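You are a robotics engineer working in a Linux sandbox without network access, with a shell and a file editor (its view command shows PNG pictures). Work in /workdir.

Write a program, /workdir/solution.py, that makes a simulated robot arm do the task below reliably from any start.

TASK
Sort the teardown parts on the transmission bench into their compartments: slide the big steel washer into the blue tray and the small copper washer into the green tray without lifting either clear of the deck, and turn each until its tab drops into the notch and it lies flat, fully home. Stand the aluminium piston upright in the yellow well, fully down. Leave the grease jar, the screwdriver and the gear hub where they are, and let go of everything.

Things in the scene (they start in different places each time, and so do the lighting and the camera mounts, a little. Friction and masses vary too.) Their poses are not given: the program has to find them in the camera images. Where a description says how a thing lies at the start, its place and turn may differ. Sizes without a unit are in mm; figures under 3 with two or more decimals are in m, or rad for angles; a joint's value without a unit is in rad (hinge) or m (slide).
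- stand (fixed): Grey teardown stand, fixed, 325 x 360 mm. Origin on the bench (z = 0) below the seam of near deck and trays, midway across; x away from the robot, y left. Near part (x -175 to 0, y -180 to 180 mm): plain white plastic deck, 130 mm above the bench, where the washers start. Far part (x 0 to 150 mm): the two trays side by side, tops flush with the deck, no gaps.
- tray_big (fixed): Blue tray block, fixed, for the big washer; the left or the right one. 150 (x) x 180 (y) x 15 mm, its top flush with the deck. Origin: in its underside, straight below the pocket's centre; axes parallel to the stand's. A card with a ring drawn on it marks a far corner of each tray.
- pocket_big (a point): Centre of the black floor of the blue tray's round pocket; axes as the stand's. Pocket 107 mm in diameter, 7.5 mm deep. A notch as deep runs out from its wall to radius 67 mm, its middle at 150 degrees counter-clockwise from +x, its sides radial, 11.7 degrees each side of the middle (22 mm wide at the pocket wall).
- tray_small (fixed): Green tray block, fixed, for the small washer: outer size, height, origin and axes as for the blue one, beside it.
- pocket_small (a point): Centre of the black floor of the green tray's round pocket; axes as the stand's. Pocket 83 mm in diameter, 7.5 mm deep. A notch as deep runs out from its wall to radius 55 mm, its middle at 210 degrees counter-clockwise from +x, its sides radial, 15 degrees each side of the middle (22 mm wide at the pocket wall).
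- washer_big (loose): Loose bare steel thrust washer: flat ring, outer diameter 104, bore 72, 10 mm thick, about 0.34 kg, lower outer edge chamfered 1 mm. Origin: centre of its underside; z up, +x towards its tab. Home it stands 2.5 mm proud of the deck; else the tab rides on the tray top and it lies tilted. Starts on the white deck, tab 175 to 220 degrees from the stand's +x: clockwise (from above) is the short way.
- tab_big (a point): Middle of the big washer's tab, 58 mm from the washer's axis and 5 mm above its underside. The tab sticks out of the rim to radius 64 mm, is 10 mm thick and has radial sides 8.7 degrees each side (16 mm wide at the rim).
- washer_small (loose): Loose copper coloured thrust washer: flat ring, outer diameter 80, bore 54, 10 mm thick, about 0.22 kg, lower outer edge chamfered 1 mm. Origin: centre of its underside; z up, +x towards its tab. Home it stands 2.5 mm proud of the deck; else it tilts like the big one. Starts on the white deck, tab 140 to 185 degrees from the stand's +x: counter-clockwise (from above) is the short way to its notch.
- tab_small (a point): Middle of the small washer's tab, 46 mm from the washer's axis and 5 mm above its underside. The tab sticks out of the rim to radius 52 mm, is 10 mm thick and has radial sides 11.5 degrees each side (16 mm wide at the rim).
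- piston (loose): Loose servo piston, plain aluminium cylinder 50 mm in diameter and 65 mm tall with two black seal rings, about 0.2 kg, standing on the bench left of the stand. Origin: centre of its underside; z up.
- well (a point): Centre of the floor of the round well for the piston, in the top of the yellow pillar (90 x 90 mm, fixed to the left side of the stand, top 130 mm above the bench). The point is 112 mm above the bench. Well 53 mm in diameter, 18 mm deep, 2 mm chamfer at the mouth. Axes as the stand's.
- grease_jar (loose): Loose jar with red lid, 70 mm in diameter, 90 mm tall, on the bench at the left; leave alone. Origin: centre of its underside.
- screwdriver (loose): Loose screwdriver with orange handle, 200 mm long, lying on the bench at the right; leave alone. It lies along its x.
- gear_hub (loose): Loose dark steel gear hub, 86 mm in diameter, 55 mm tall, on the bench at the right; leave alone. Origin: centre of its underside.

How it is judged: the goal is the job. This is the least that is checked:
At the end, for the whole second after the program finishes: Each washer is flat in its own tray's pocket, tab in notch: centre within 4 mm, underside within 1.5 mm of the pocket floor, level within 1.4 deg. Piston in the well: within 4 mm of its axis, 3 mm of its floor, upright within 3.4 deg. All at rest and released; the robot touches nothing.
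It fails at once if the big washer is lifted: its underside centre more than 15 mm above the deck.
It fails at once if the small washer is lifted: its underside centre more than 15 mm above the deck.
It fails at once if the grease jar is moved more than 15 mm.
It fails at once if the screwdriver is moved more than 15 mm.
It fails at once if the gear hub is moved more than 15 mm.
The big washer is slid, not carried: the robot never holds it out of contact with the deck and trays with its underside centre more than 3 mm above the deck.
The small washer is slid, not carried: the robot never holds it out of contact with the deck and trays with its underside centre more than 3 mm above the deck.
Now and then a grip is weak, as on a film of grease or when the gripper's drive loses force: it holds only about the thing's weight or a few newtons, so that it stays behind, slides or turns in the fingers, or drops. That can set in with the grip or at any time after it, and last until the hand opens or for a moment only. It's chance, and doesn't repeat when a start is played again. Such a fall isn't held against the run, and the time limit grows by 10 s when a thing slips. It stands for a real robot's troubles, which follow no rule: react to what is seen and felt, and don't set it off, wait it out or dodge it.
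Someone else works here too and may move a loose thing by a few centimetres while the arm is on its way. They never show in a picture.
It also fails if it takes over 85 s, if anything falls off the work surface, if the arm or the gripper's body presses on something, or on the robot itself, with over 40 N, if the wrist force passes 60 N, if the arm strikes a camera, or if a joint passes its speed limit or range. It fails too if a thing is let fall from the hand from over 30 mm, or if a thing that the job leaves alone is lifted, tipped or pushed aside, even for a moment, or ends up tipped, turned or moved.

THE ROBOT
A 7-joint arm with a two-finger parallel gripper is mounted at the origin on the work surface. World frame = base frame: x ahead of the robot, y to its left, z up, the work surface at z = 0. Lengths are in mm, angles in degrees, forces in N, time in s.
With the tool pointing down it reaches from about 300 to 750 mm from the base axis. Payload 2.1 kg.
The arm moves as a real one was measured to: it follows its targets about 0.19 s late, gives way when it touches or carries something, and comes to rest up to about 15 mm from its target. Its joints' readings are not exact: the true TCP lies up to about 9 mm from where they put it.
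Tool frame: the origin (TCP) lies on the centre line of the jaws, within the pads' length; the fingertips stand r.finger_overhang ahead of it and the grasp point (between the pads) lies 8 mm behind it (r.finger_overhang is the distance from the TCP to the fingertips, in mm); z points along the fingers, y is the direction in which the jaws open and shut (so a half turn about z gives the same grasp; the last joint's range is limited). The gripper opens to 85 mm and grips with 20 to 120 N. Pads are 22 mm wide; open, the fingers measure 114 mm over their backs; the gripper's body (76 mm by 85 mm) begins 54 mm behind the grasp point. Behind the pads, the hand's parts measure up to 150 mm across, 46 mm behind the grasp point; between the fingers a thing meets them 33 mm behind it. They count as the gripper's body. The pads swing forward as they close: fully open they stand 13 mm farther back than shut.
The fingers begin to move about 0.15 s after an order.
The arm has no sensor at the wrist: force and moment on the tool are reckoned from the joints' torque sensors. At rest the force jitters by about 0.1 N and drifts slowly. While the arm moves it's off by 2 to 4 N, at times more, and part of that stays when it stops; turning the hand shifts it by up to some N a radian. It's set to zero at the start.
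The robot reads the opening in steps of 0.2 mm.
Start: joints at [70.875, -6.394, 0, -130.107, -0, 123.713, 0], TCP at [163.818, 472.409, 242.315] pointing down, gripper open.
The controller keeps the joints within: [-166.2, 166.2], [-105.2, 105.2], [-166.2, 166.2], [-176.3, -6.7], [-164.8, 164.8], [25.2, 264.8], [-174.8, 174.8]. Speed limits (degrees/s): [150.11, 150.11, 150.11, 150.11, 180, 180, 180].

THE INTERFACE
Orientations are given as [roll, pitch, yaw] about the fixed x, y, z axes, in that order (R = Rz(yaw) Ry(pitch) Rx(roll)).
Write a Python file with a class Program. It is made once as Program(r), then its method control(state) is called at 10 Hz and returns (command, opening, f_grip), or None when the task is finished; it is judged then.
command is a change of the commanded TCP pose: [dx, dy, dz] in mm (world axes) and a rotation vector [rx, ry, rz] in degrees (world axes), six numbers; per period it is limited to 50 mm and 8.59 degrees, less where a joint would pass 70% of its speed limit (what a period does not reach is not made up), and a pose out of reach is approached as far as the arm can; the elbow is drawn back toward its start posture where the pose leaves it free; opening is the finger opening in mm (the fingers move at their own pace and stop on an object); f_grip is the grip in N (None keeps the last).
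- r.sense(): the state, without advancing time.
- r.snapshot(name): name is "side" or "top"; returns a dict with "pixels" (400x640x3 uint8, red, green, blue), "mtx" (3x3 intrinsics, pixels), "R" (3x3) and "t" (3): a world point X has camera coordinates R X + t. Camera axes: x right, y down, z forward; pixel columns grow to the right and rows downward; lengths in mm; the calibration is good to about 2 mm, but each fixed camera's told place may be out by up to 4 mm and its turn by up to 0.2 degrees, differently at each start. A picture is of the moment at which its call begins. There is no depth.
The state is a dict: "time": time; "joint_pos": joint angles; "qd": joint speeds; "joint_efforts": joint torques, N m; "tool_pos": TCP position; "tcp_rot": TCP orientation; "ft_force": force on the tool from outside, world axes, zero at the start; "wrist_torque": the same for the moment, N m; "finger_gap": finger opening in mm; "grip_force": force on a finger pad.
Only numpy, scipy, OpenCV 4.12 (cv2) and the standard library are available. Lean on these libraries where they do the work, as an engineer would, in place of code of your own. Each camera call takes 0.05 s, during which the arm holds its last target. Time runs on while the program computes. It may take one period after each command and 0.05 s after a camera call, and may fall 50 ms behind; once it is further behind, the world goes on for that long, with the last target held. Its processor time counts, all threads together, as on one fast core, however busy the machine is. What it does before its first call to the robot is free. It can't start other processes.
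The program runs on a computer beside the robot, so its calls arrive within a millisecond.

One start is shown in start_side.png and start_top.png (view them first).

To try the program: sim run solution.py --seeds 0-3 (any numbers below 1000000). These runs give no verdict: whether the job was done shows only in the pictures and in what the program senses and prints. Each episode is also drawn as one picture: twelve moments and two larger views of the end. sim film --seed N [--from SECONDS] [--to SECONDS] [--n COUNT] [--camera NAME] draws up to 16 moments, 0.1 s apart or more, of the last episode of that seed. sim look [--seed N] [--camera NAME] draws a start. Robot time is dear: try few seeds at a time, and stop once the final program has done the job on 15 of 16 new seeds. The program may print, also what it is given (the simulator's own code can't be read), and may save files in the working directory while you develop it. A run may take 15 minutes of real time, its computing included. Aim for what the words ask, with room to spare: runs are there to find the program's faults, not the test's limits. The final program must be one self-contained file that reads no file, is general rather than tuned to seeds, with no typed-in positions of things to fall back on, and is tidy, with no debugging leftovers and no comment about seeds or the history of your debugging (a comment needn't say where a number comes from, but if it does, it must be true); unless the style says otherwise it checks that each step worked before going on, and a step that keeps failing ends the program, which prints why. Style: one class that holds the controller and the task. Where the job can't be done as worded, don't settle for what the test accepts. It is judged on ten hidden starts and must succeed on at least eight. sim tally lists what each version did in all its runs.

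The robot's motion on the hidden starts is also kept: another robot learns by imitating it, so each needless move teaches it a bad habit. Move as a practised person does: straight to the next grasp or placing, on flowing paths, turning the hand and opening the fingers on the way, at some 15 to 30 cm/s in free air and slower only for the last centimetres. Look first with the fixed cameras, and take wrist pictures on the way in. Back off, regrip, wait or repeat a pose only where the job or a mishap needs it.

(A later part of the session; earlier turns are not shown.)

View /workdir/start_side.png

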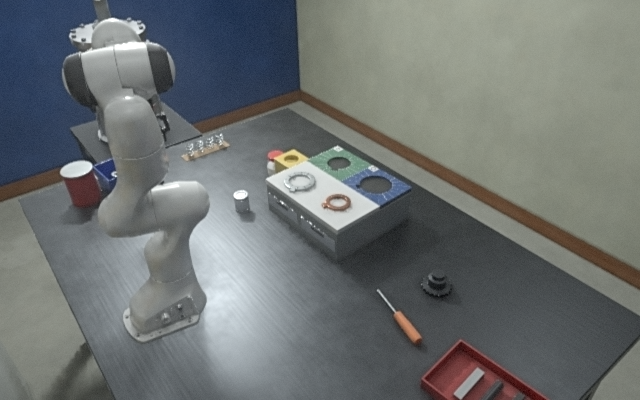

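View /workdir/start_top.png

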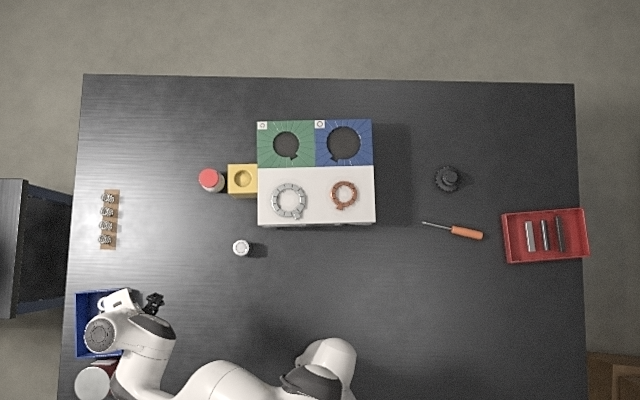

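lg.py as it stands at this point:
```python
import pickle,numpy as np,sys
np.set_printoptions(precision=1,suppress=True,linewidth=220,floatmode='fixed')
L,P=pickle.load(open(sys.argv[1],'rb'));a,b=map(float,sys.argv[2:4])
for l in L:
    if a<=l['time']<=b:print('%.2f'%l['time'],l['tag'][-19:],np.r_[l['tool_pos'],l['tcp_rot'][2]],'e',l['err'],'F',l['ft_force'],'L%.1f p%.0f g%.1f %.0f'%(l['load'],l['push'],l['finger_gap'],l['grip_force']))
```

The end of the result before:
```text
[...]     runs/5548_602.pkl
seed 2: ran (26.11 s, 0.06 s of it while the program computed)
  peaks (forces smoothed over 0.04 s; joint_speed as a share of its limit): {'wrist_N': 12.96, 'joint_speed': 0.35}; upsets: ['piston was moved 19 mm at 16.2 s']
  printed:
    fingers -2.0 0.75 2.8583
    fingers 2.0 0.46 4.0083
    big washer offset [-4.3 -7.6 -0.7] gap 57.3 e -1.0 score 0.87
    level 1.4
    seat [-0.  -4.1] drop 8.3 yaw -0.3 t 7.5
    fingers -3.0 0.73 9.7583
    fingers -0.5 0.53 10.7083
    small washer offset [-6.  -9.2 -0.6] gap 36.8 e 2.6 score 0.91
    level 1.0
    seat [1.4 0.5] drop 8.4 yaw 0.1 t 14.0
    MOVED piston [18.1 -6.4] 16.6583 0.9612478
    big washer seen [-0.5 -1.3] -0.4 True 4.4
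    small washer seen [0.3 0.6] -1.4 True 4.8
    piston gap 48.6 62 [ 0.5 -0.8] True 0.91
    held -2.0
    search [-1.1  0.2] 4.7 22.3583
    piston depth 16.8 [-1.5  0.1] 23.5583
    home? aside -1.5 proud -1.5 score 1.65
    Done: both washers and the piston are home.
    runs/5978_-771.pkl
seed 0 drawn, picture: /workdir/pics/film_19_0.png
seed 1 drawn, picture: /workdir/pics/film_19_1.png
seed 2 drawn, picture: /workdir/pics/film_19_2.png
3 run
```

View /workdir/pics/film_19_1.png

```bash
cd /workdir; python3 lg.py runs/5548_602.pkl 8.8 10.8; python3 lg.py runs/5548_602.pkl 19 23;echo; python3 lg.py runs/5978_-771.pkl 21.2 23.8; echo;  python3 lg.py runs/5909_-1437.pkl 21.5 24.5
```

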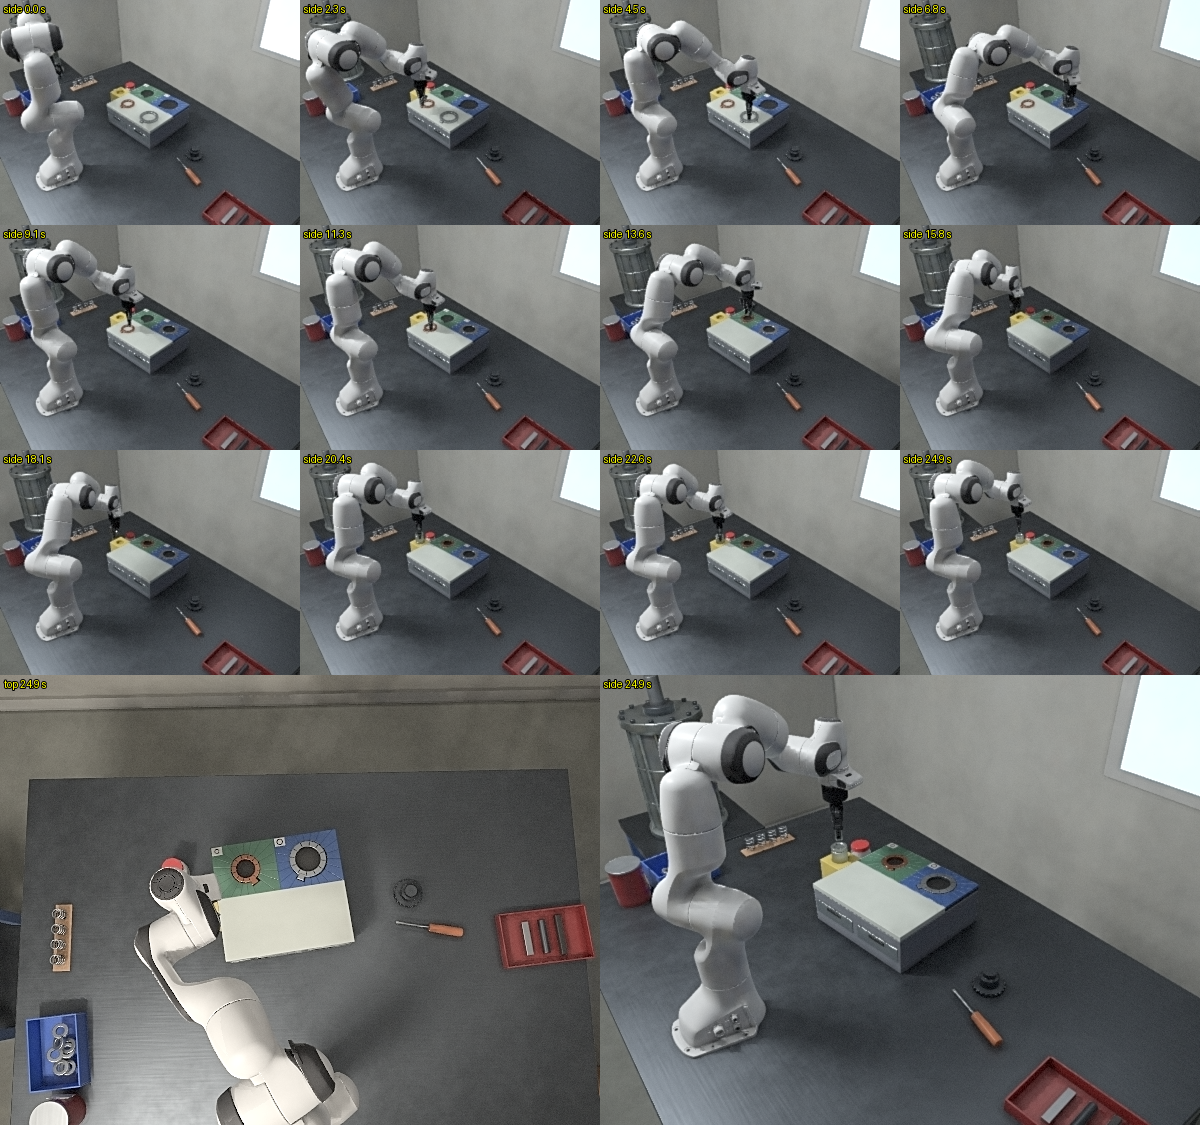

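```text
8.80 _wash/approach/wait [519.3  86.0 179.2 -42.9] e [-1.6 -6.3  0.1 -0.2 -0.3  0.6] F [-4.6  2.3  0.6] L0.4 p0 g3.9 0
8.90 _wash/approach/wait [501.3  97.6 180.0 -39.4] e [-2.0 -2.5 -0.7 -0.1 -0.2  0.8] F [-4.3  1.1  0.5] L0.3 p0 g3.9 0
9.00 _wash/approach/wait [484.3 108.4 177.5 -36.2] e [-0.3 -0.4 -0.5  0.1  0.0  0.6] F [-4.3  2.0  0.5] L0.4 p0 g3.9 0
9.10 take_wash/lower_unt [470.6 116.5 172.1 -33.8] e [ 2.2  0.9 -1.9  0.2  0.2  0.5] F [-4.9  1.4  0.2] L0.0 p0 g3.9 0
9.25 take_wash/lower_unt [459.2 122.0 165.1 -32.0] e [ 4.9  2.8 -0.7  0.2  0.1  0.3] F [-4.5  2.5 -0.2] L-0.2 p0 g3.9 0
9.35 take_wash/lower_unt [457.5 122.2 163.6 -31.5] e [ 4.9  4.0  0.8  0.3 -0.0  0.2] F [-3.9  2.7  0.5] L0.3 p0 g3.9 0
9.45 take_wash/lower_unt [457.6 122.2 163.1 -31.4] e [4.7 4.0 0.3 0.3 0.0 0.1] F [-4.0  2.0  0.5] L0.2 p0 g3.9 0
9.55 take_wash/lower_unt [458.4 122.5 161.8 -31.4] e [ 4.1  3.6 -0.9  0.2  0.1  0.1] F [-4.0  2.5  0.9] L0.4 p0 g3.9 0
9.65 take_wash/lower_unt [459.2 122.8 159.2 -31.4] e [ 3.4  3.2 -1.8  0.2  0.1  0.1] F [-3.9  1.9  1.6] L0.8 p0 g3.9 0
9.75 take_wash/lower_unt [460.0 123.2 155.6 -31.4] e [ 2.7  2.7 -1.7  0.1  0.1  0.1] F [-4.8  2.3  1.8] L0.7 p0 g3.9 0
9.85 take_wash/lower_unt [460.7 123.8 151.6 -31.3] e [ 2.0  2.1 -1.3  0.1  0.1  0.1] F [-5.0  1.3  0.6] L-0.4 p0 g3.9 0
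9.95 take_wash/lower_unt [461.2 124.4 147.8 -31.3] e [ 1.5  1.5 -0.9  0.0  0.0  0.0] F [-4.7  1.2 -0.2] L-0.8 p0 g3.9 0
10.05 wash/fingers_s/wait [461.4 124.8 144.8 -31.3] e [ 1.3  1.2 -0.6  0.0 -0.1 -0.0] F [-3.6  1.5  0.5] L-0.1 p0 g3.9 0
10.20 wash/fingers_s/wait [461.0 124.5 143.2 -31.3] e [ 1.7  1.4  0.1  0.0 -0.2  0.0] F [-3.2  1.4  0.9] L0.3 p0 g3.9 0
10.30 wash/fingers_s/wait [461.0 124.4 143.2 -31.3] e [ 1.7  1.5  0.1  0.0 -0.2  0.0] F [-3.3  1.3  0.9] L0.3 p0 g9.9 0
10.40 take_wash/fingers_s [461.0 124.5 143.2 -31.3] e [ 1.7  1.4  0.0  0.0 -0.2  0.0] F [-2.7  2.8  1.0] L0.4 p0 g24.8 2
10.50 take_wash/fingers_s [461.2 125.2 143.3 -31.2] e [ 1.4  0.8 -0.0  0.0 -0.1 -0.0] F [-2.8  2.1 -0.9] L-1.5 p0 g38.3 25
10.60 wash/slide_was/wait [461.1 125.2 143.0 -31.2] e [ 1.6  0.7  0.0  0.0 -0.2 -0.1] F [-3.3  2.4 -1.0] L-1.6 p4 g38.3 26
10.75 wash/slide_was/wait [461.1 125.2 143.0 -31.2] e [ 1.6  0.7  0.0  0.0 -0.2 -0.0] F [-3.4  2.3 -0.8] L-1.4 p5 g38.3 26
19.00 _pis/insert_pi/wait [524.1 312.0 189.1 -38.2] e [-8.8 -1.3  6.7  0.6 -0.4  0.8] F [-3.8  2.5 -2.1] L-2.7 p0 g48.6 62
19.10 _pis/insert_pi/wait [517.5 293.6 191.2 -35.1] e [-7.8 -0.1  4.1  0.5 -0.3  1.1] F [-3.7  2.2 -1.4] L-2.0 p0 g48.6 62
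19.20 _pis/insert_pi/wait [510.1 280.9 192.1 -32.8] e [-4.4  0.4  0.8  0.2 -0.3  1.3] F [-3.5  1.2 -0.7] L-1.3 p0 g48.6 62
19.30 _pis/insert_pi/wait [503.6 273.9 190.8 -31.3] e [-0.2  0.5 -1.6  0.1 -0.2  1.1] F [-3.7  1.5 -2.0] L-2.6 p0 g48.6 62
19.40 _pis/insert_pi/wait [499.3 271.3 187.6 -30.5] e [ 3.3  0.7 -1.9  0.0 -0.1  0.8] F [-3.5  0.9 -1.5] L-2.1 p0 g48.6 62
19.55 insert_pi/lower_unt [497.0 270.1 183.6 -30.0] e [ 5.5  1.7  0.3  0.1 -0.2  0.4] F [-4.0  1.2 -1.6] L0.0 p0 g48.6 62
19.65 insert_pi/lower_unt [497.0 270.1 183.3 -29.9] e [ 5.6  1.7  0.7  0.1 -0.3  0.3] F [-4.3  1.5 -1.0] L0.4 p0 g48.6 62
19.75 insert_pi/lower_unt [497.8 270.5 183.5 -29.9] e [ 5.4  0.9  0.5  0.1 -0.2  0.2] F [-4.8  0.8 -1.6] L-0.1 p0 g48.6 62
19.85 insert_pi/lower_unt [499.0 271.1 183.4 -29.9] e [ 5.4 -0.4  0.2  0.0 -0.2  0.2] F [-4.3  0.5 -1.6] L-0.1 p0 g48.6 62
19.95 insert_pi/lower_unt [499.4 271.3 181.8 -29.9] e [ 5.7 -1.0  0.1  0.1 -0.2  0.2] F [-4.3  0.9 -1.0] L0.4 p0 g48.6 62
20.05 insert_pi/lower_unt [500.2 271.7 179.1 -29.9] e [ 4.9 -1.4 -0.4  0.0 -0.2  0.2] F [-5.0  0.9 -1.5] L-0.1 p0 g48.6 62
20.15 insert_pi/lower_unt [501.2 271.8 175.6 -29.9] e [ 3.9 -1.6 -0.5  0.0 -0.2  0.2] F [-4.3  1.8 -1.2] L0.1 p0 g48.6 62
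20.25 insert_pi/sink/wait [502.4 271.7 172.9 -29.8] e [ 2.8 -1.5  0.0  0.0 -0.1  0.2] F [-7.3  1.1  4.7] L6.1 p2 g48.6 63
20.35 insert_pi/sink/wait [502.6 271.7 173.0 -29.8] e [ 2.5 -1.4  0.0  0.0 -0.1  0.2] F [-6.4  0.7  4.4] L5.7 p2 g48.6 63
20.45 insert_pi/sink/wait [502.9 271.6 173.2 -29.8] e [ 2.3 -1.4  0.0 -0.0 -0.0  0.1] F [-4.9  1.4 -0.2] L1.1 p3 g48.6 62
20.55 t_pi/feel_arou/wait [503.2 271.1 173.3 -29.8] e [ 1.9 -0.9  0.0 -0.0 -0.0  0.1] F [-4.3  1.4 -0.0] L1.3 p4 g48.6 62
20.65 t_pi/feel_arou/wait [503.5 270.6 173.3 -29.8] e [ 1.6 -0.3  0.0 -0.0 -0.0  0.1] F [-4.3  0.9  0.4] L1.8 p5 g48.6 62
20.75 t_pi/feel_arou/wait [503.6 270.4 173.3 -29.8] e [ 1.5 -0.2  0.0 -0.0 -0.0  0.2] F [-4.7  0.7  0.8] L2.1 p5 g48.6 62
20.85 t_pi/feel_arou/wait [503.6 270.4 173.2 -29.8] e [ 1.5 -0.1  0.0 -0.0 -0.0  0.2] F [-5.3  0.1  1.3] L2.6 p6 g48.6 62
20.95 t_pi/feel_arou/wait [504.0 270.7 173.1 -29.8] e [ 1.1  0.2  0.0 -0.0 -0.0  0.2] F [-5.0  0.4  0.4] L1.7 p6 g48.6 62
21.05 t_pi/feel_arou/wait [504.6 271.2 171.8 -29.8] e [ 0.6  0.8  0.0  0.0 -0.1  0.1] F [-4.3  0.2 -0.8] L0.5 p6 g48.6 62
21.15 feel_arou/sink/wait [504.8 272.2 169.7 -29.7] e [ 0.0  0.0  0.0  0.1 -0.2 -0.0] F [-3.5  0.4 -1.8] L-0.5 p5 g48.6 62
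21.25 _pis/insert_pi/wait [504.7 272.6 168.2 -29.7] e [ 0.0  0.0  0.0  0.1 -0.3 -0.0] F [-2.3 -0.9 -1.0] L0.3 p6 g48.6 62
21.35 _pis/insert_pi/wait [505.0 272.6 167.5 -29.7] e [-0.3  0.1  0.0  0.1 -0.2  0.0] F [-3.7  1.0 -0.7] L0.7 p6 g48.6 62
21.45 _pis/insert_pi/wait [504.6 272.4 165.2 -29.7] e [ 0.0  0.3  0.0 -0.0 -0.0  0.0] F [-3.9  1.6 -0.6] L0.7 p6 g48.6 62
21.55 _pis/insert_pi/wait [504.0 272.0 163.2 -29.7] e [ 0.6  0.7  0.0 -0.1  0.1  0.0] F [-2.2  1.8 -0.2] L1.2 p5 g48.6 62
21.65 _pis/insert_pi/wait [503.9 271.8 162.9 -29.7] e [ 0.7  0.8  0.0 -0.1  0.1  0.0] F [-2.1  1.7 -0.3] L1.1 p6 g48.6 62
21.75 _pis/insert_pi/wait [503.9 271.8 162.8 -29.7] e [ 0.7  0.8  0.0 -0.1  0.1  0.0] F [-1.9  1.5  0.3] L1.6 p7 g48.6 62
21.85 _pis/insert_pi/wait [503.8 271.7 162.3 -29.7] e [ 0.8  0.9  0.0 -0.1  0.1  0.0] F [-1.7  1.8  0.7] L2.0 p8 g48.6 62
21.95 _pis/insert_pi/wait [503.8 271.6 161.5 -29.7] e [ 0.8  1.1  0.0 -0.0 -0.0  0.0] F [-2.3  1.1  0.1] L1.4 p8 g48.6 62
22.05 _pis/insert_pi/wait [503.9 271.6 160.5 -29.7] e [ 0.8  1.1  0.0  0.0 -0.1  0.1] F [-2.1  1.2 -0.2] L1.1 p9 g48.6 62
22.15 _pis/insert_pi/wait [503.9 271.6 159.2 -29.7] e [ 0.7  1.0  0.0  0.0 -0.1  0.1] F [-2.6  1.2 -0.1] L1.2 p9 g48.6 62
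22.25 _pis/insert_pi/wait [504.1 271.7 157.5 -29.7] e [ 0.6  0.9  0.0  0.1 -0.1  0.1] F [-3.2  1.0 -0.1] L1.3 p8 g48.6 62
22.35 ace_pis/let_go/wait [504.2 271.8 155.6 -29.7] e [ 0.0  0.0  0.0  0.1 -0.2 -0.0] F [-3.8  1.7 -0.2] L1.1 p0 g48.6 62
22.45 ace_pis/let_go/wait [504.4 271.9 155.3 -29.7] e [-0.2 -0.1  0.3  0.1 -0.2 -0.0] F [-5.3  1.5  3.6] L5.0 p0 g48.6 63
22.55 ace_pis/let_go/wait [504.5 272.0 155.3 -29.7] e [-0.2 -0.2  0.3  0.1 -0.1 -0.0] F [-4.3  1.6  1.1] L2.5 p0 g54.4 0
22.65 ace_pis/let_go/wait [504.8 272.1 155.5 -29.7] e [-0.6 -0.4  0.1  0.0 -0.1 -0.0] F [-4.5  2.2  1.0] L2.4 p0 g68.7 0
22.75 ace_pis/let_go/wait [504.9 272.2 156.0 -29.7] e [-0.7 -0.4 -0.4 -0.0 -0.0 -0.0] F [-4.1  2.1  0.4] L1.8 p0 g82.2 0
22.85 ace_pis/let_go/wait [505.6 272.6 158.4 -29.7] e [-1.4 -0.8 -1.6 -0.1  0.2 -0.0] F [-4.0  1.9 -0.6] L0.8 p0 g85.1 0
22.95 place_pis/wait [506.4 273.0 165.2 -29.7] e [-2.2 -1.2 -1.2 -0.2  0.4 -0.0] F [-4.0  2.7 -0.7] L0.7 p0 g85.1 0

21.26 insert_pi/lower_unt [591.8 141.9 181.7 -35.8] e [ 1.1 -1.2  1.8  0.2 -0.2  0.1] F [-2.3 -0.3 -2.0] L0.1 p0 g48.6 62
21.36 insert_pi/lower_unt [592.1 141.8 181.9 -35.7] e [ 1.6 -1.6  1.3  0.2 -0.2  0.0] F [-2.0 -0.3 -2.2] L-0.1 p0 g48.6 62
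21.46 insert_pi/lower_unt [592.1 141.3 181.1 -35.7] e [ 2.0 -1.4  0.4  0.2 -0.2  0.0] F [-1.9 -0.4 -1.8] L0.2 p0 g48.6 62
21.56 insert_pi/lower_unt [592.2 140.7 178.8 -35.8] e [ 1.9 -0.8 -0.5  0.2 -0.2  0.1] F [-1.6 -0.7 -1.4] L0.5 p0 g48.6 62
21.66 insert_pi/lower_unt [592.3 140.1 175.1 -35.8] e [ 1.8 -0.2 -0.4  0.2 -0.2  0.1] F [-1.5 -0.9 -0.8] L0.7 p0 g48.6 62
21.76 insert_pi/sink/wait [592.7 139.7 172.2 -35.8] e [ 1.4  0.2  0.0  0.2 -0.2  0.1] F [-4.6 -0.3  4.4] L6.0 p2 g48.6 63
21.86 insert_pi/sink/wait [592.9 139.9 171.1 -35.7] e [ 1.1 -0.0  0.0  0.1 -0.1  0.0] F [-1.7 -1.9 -1.7] L-0.1 p2 g48.6 62
21.96 insert_pi/sink/wait [592.8 140.1 169.1 -35.7] e [ 1.2 -0.2  0.0  0.1 -0.2  0.0] F [-0.0 -2.3 -1.3] L0.2 p1 g48.6 62
22.06 insert_pi/sink/wait [592.9 140.1 169.0 -35.7] e [ 1.2 -0.2  0.0  0.1 -0.2  0.0] F [-0.4 -2.3 -1.8] L-0.2 p2 g48.6 62
22.16 insert_pi/sink/wait [592.9 140.1 169.0 -35.7] e [ 1.2 -0.2  0.0  0.1 -0.2  0.0] F [-0.8 -2.0 -1.5] L0.0 p3 g48.6 62
22.26 insert_pi/sink/wait [592.9 140.1 169.0 -35.8] e [ 1.1 -0.2  0.0  0.1 -0.2  0.1] F [-0.8 -2.0 -1.2] L0.4 p4 g48.6 62
22.36 t_pi/feel_arou/wait [593.0 140.1 168.7 -35.8] e [ 1.1 -0.2  0.0  0.1 -0.2  0.1] F [-1.0 -2.0 -1.3] L0.3 p5 g48.6 62
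22.46 t_pi/feel_arou/wait [593.0 140.2 168.1 -35.8] e [ 1.1 -0.4  0.0  0.0 -0.2  0.1] F [-1.5 -2.7 -1.5] L0.1 p5 g48.6 62
22.56 _pis/insert_pi/wait [593.1 140.5 167.1 -35.7] e [ 0.0  0.0  0.0  0.0 -0.2 -0.0] F [-1.5 -2.7 -1.8] L-0.2 p6 g48.6 62
22.66 _pis/insert_pi/wait [593.4 140.9 165.9 -35.7] e [-0.3 -0.4  0.0  0.0 -0.2 -0.0] F [-1.8 -2.3 -1.8] L-0.2 p6 g48.6 62
22.76 _pis/insert_pi/wait [593.3 140.8 164.5 -35.7] e [-0.2 -0.3  0.0 -0.0 -0.1 -0.0] F [-1.6 -1.9 -0.9] L0.6 p6 g48.6 62
22.86 _pis/insert_pi/wait [592.7 139.9 162.1 -35.8] e [ 0.4  0.6  0.0 -0.0 -0.0  0.1] F [-1.0 -0.5 -1.4] L0.1 p5 g48.6 62
22.96 _pis/insert_pi/wait [592.7 139.4 160.7 -35.8] e [ 0.4  1.2  0.0 -0.1  0.1  0.1] F [-0.4 -0.1 -0.7] L0.8 p5 g48.6 62
23.06 _pis/insert_pi/wait [592.6 139.6 160.5 -35.8] e [ 0.5  0.9  0.0 -0.1  0.1  0.1] F [-0.7 -0.6 -0.4] L1.1 p7 g48.6 62
23.16 _pis/insert_pi/wait [592.4 140.0 160.2 -35.8] e [ 0.7  0.6  0.0 -0.1  0.1  0.1] F [ 0.4 -1.5  0.5] L2.1 p7 g48.6 62
23.26 _pis/insert_pi/wait [592.5 140.0 159.8 -35.8] e [ 0.6  0.6  0.0 -0.1  0.1  0.1] F [ 0.2 -1.0  0.6] L2.1 p8 g48.6 62
23.36 _pis/insert_pi/wait [592.5 139.9 159.2 -35.8] e [ 0.6  0.6  0.0 -0.1  0.0  0.1] F [ 0.0 -0.4  0.3] L1.9 p9 g48.6 62
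23.46 _pis/insert_pi/wait [592.5 139.9 158.1 -35.8] e [ 0.5  0.6  0.0 -0.1 -0.0  0.1] F [-0.3 -1.5  0.4] L1.9 p9 g48.6 62
23.56 ace_pis/let_go/wait [592.6 140.0 156.7 -35.8] e [ 0.0  0.0  0.0 -0.1 -0.1  0.0] F [-0.3 -1.2  0.4] L1.9 p0 g48.6 62
23.66 ace_pis/let_go/wait [592.7 140.3 155.2 -35.8] e [-0.1 -0.3  1.5 -0.1 -0.1 -0.0] F [-0.4 -1.0 -1.0] L0.6 p0 g48.6 62
23.76 ace_pis/let_go/wait [592.7 140.3 154.9 -35.8] e [-0.1 -0.3  1.7 -0.1 -0.1 -0.0] F [-2.1 -0.9  1.1] L2.6 p0 g54.4 0

21.50 _pis/insert_pi/wait [590.5  77.5 186.6 -37.1] e [ 4.4 -0.6 -0.5  0.1 -0.2  0.3] F [ 2.9 -5.2 -2.6] L-2.4 p0 g48.6 62
21.65 insert_pi/lower_unt [590.6  77.8 182.8 -36.7] e [ 4.3 -1.1  1.5  0.2 -0.4  0.0] F [ 2.9 -5.9 -3.0] L0.0 p0 g48.6 62
21.75 insert_pi/lower_unt [591.0  77.8 182.4 -36.7] e [ 3.9 -1.2  1.8  0.2 -0.4 -0.0] F [ 3.1 -5.2 -2.9] L0.0 p0 g48.6 62
21.85 insert_pi/lower_unt [592.1  78.0 183.2 -36.7] e [ 3.2 -1.6  1.0  0.1 -0.3 -0.0] F [ 3.1 -5.7 -2.1] L0.6 p0 g48.6 62
21.95 insert_pi/lower_unt [592.9  77.9 183.8 -36.7] e [ 3.2 -2.1  0.1  0.1 -0.2 -0.0] F [ 2.6 -5.9 -1.9] L0.6 p0 g48.6 62
22.05 insert_pi/lower_unt [593.7  77.5 182.9 -36.7] e [ 2.8 -2.1 -0.8  0.1 -0.1  0.0] F [ 2.0 -5.7 -1.3] L0.8 p0 g48.6 62
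22.15 insert_pi/lower_unt [594.9  77.0 180.5 -36.7] e [ 1.6 -1.6 -1.5  0.1  0.1  0.0] F [ 2.7 -5.9 -1.8] L0.2 p0 g48.6 62
22.25 insert_pi/lower_unt [595.5  76.4 176.6 -36.7] e [ 1.0 -1.0 -1.1  0.2  0.1  0.0] F [ 1.9 -5.8 -2.0] L0.0 p0 g48.6 62
22.35 insert_pi/sink/wait [596.1  75.9 173.7 -36.7] e [ 0.4 -0.5  0.0  0.1  0.1  0.0] F [ 1.5 -5.2  3.5] L5.5 p2 g48.6 63
22.45 insert_pi/sink/wait [596.1  76.0 173.7 -36.7] e [ 0.4 -0.6  0.0  0.1  0.1  0.0] F [ 2.0 -6.0  3.9] L5.9 p2 g48.6 63
22.55 insert_pi/sink/wait [596.2  76.0 173.8 -36.7] e [ 0.2 -0.6  0.0  0.1  0.2  0.0] F [ 1.7 -5.9  1.3] L3.3 p3 g48.6 63
22.65 t_pi/feel_arou/wait [596.2  76.1 173.7 -36.7] e [ 0.3 -0.7  0.0  0.1  0.1  0.0] F [ 3.6 -6.0 -1.8] L0.1 p4 g48.6 62
22.75 t_pi/feel_arou/wait [596.2  76.0 173.7 -36.7] e [ 0.3 -0.7  0.0  0.0  0.1  0.0] F [ 3.7 -5.9 -2.0] L-0.0 p5 g48.6 62
22.85 t_pi/feel_arou/wait [596.2  76.0 173.6 -36.7] e [ 0.3 -0.7  0.0  0.0  0.1  0.0] F [ 3.7 -5.9 -1.6] L0.4 p5 g48.6 62
22.95 t_pi/feel_arou/wait [596.2  76.3 173.3 -36.7] e [ 0.3 -0.8  0.0  0.0  0.1  0.0] F [ 3.8 -6.8 -1.3] L0.7 p6 g48.6 62
23.05 t_pi/feel_arou/wait [596.8  77.1 172.5 -36.6] e [-0.0 -1.1  0.0  0.0  0.1 -0.1] F [ 2.8 -9.2 -0.7] L1.3 p6 g48.6 62
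23.15 t_pi/feel_arou/wait [597.9  77.4 171.3 -36.6] e [-0.5 -0.5  0.0  0.0  0.0 -0.1] F [ 2.3 -9.8 -1.0] L1.0 p5 g48.6 62
23.25 feel_arou/sink/wait [598.2  77.4 169.7 -36.6] e [ 0.0  0.0  0.0  0.0 -0.1 -0.0] F [ 1.9 -8.9 -0.4] L1.5 p5 g48.6 62
23.35 _pis/insert_pi/wait [598.0  77.4 169.0 -36.6] e [ 0.0  0.0  0.0  0.1 -0.2 -0.0] F [ 2.4 -8.4 -1.4] L0.6 p5 g48.6 62
23.45 _pis/insert_pi/wait [597.6  76.9 168.6 -36.6] e [ 0.3  0.5  0.0  0.0 -0.2  0.0] F [ 2.4 -5.5 -1.6] L0.4 p7 g48.6 62
23.55 _pis/insert_pi/wait [596.9  76.4 167.2 -36.7] e [ 1.1  1.0  0.0  0.0 -0.2  0.1] F [ 3.3 -6.2 -1.5] L0.5 p7 g48.6 62
23.65 _pis/insert_pi/wait [596.6  76.2 165.7 -36.7] e [ 1.3  1.2  0.0 -0.0 -0.1  0.1] F [ 2.8 -7.4 -1.7] L0.3 p7 g48.6 62
23.75 _pis/insert_pi/wait [596.7  76.5 164.9 -36.7] e [ 1.2  0.9  0.0 -0.0 -0.1  0.1] F [ 2.8 -7.5 -1.5] L0.5 p7 g48.6 62
23.85 _pis/insert_pi/wait [596.9  76.9 163.9 -36.7] e [ 1.1  0.5  0.0 -0.1 -0.1  0.1] F [ 3.8 -7.7 -1.5] L0.5 p8 g48.6 62
23.95 _pis/insert_pi/wait [596.9  76.8 162.7 -36.7] e [ 1.1  0.6  0.0 -0.0 -0.1  0.1] F [ 3.5 -6.9 -1.9] L0.1 p8 g48.6 62
24.05 _pis/insert_pi/wait [596.9  76.7 161.3 -36.7] e [ 1.1  0.7  0.0 -0.0 -0.2  0.1] F [ 3.9 -7.0 -2.7] L-0.7 p9 g48.6 62
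24.15 _pis/insert_pi/wait [597.0  76.8 159.7 -36.7] e [ 0.9  0.6  0.0 -0.0 -0.2  0.1] F [ 3.9 -6.7 -1.9] L0.1 p9 g48.6 62
24.25 _pis/insert_pi/wait [597.4  77.0 157.9 -36.7] e [ 0.5  0.4  0.0 -0.1 -0.2  0.1] F [ 3.9 -7.1 -1.3] L0.7 p8 g48.6 62
24.35 ace_pis/let_go/wait [597.8  77.2 156.3 -36.6] e [ 0.0  0.0  0.0 -0.1 -0.1 -0.0] F [ 1.0 -8.2  9.1] L11.1 p0 g48.6 64
24.45 ace_pis/let_go/wait [597.8  77.2 156.3 -36.6] e [-0.0  0.0 -0.0 -0.1 -0.1  0.0] F [ 1.9 -8.2  3.3] L5.3 p0 g48.6 63
```

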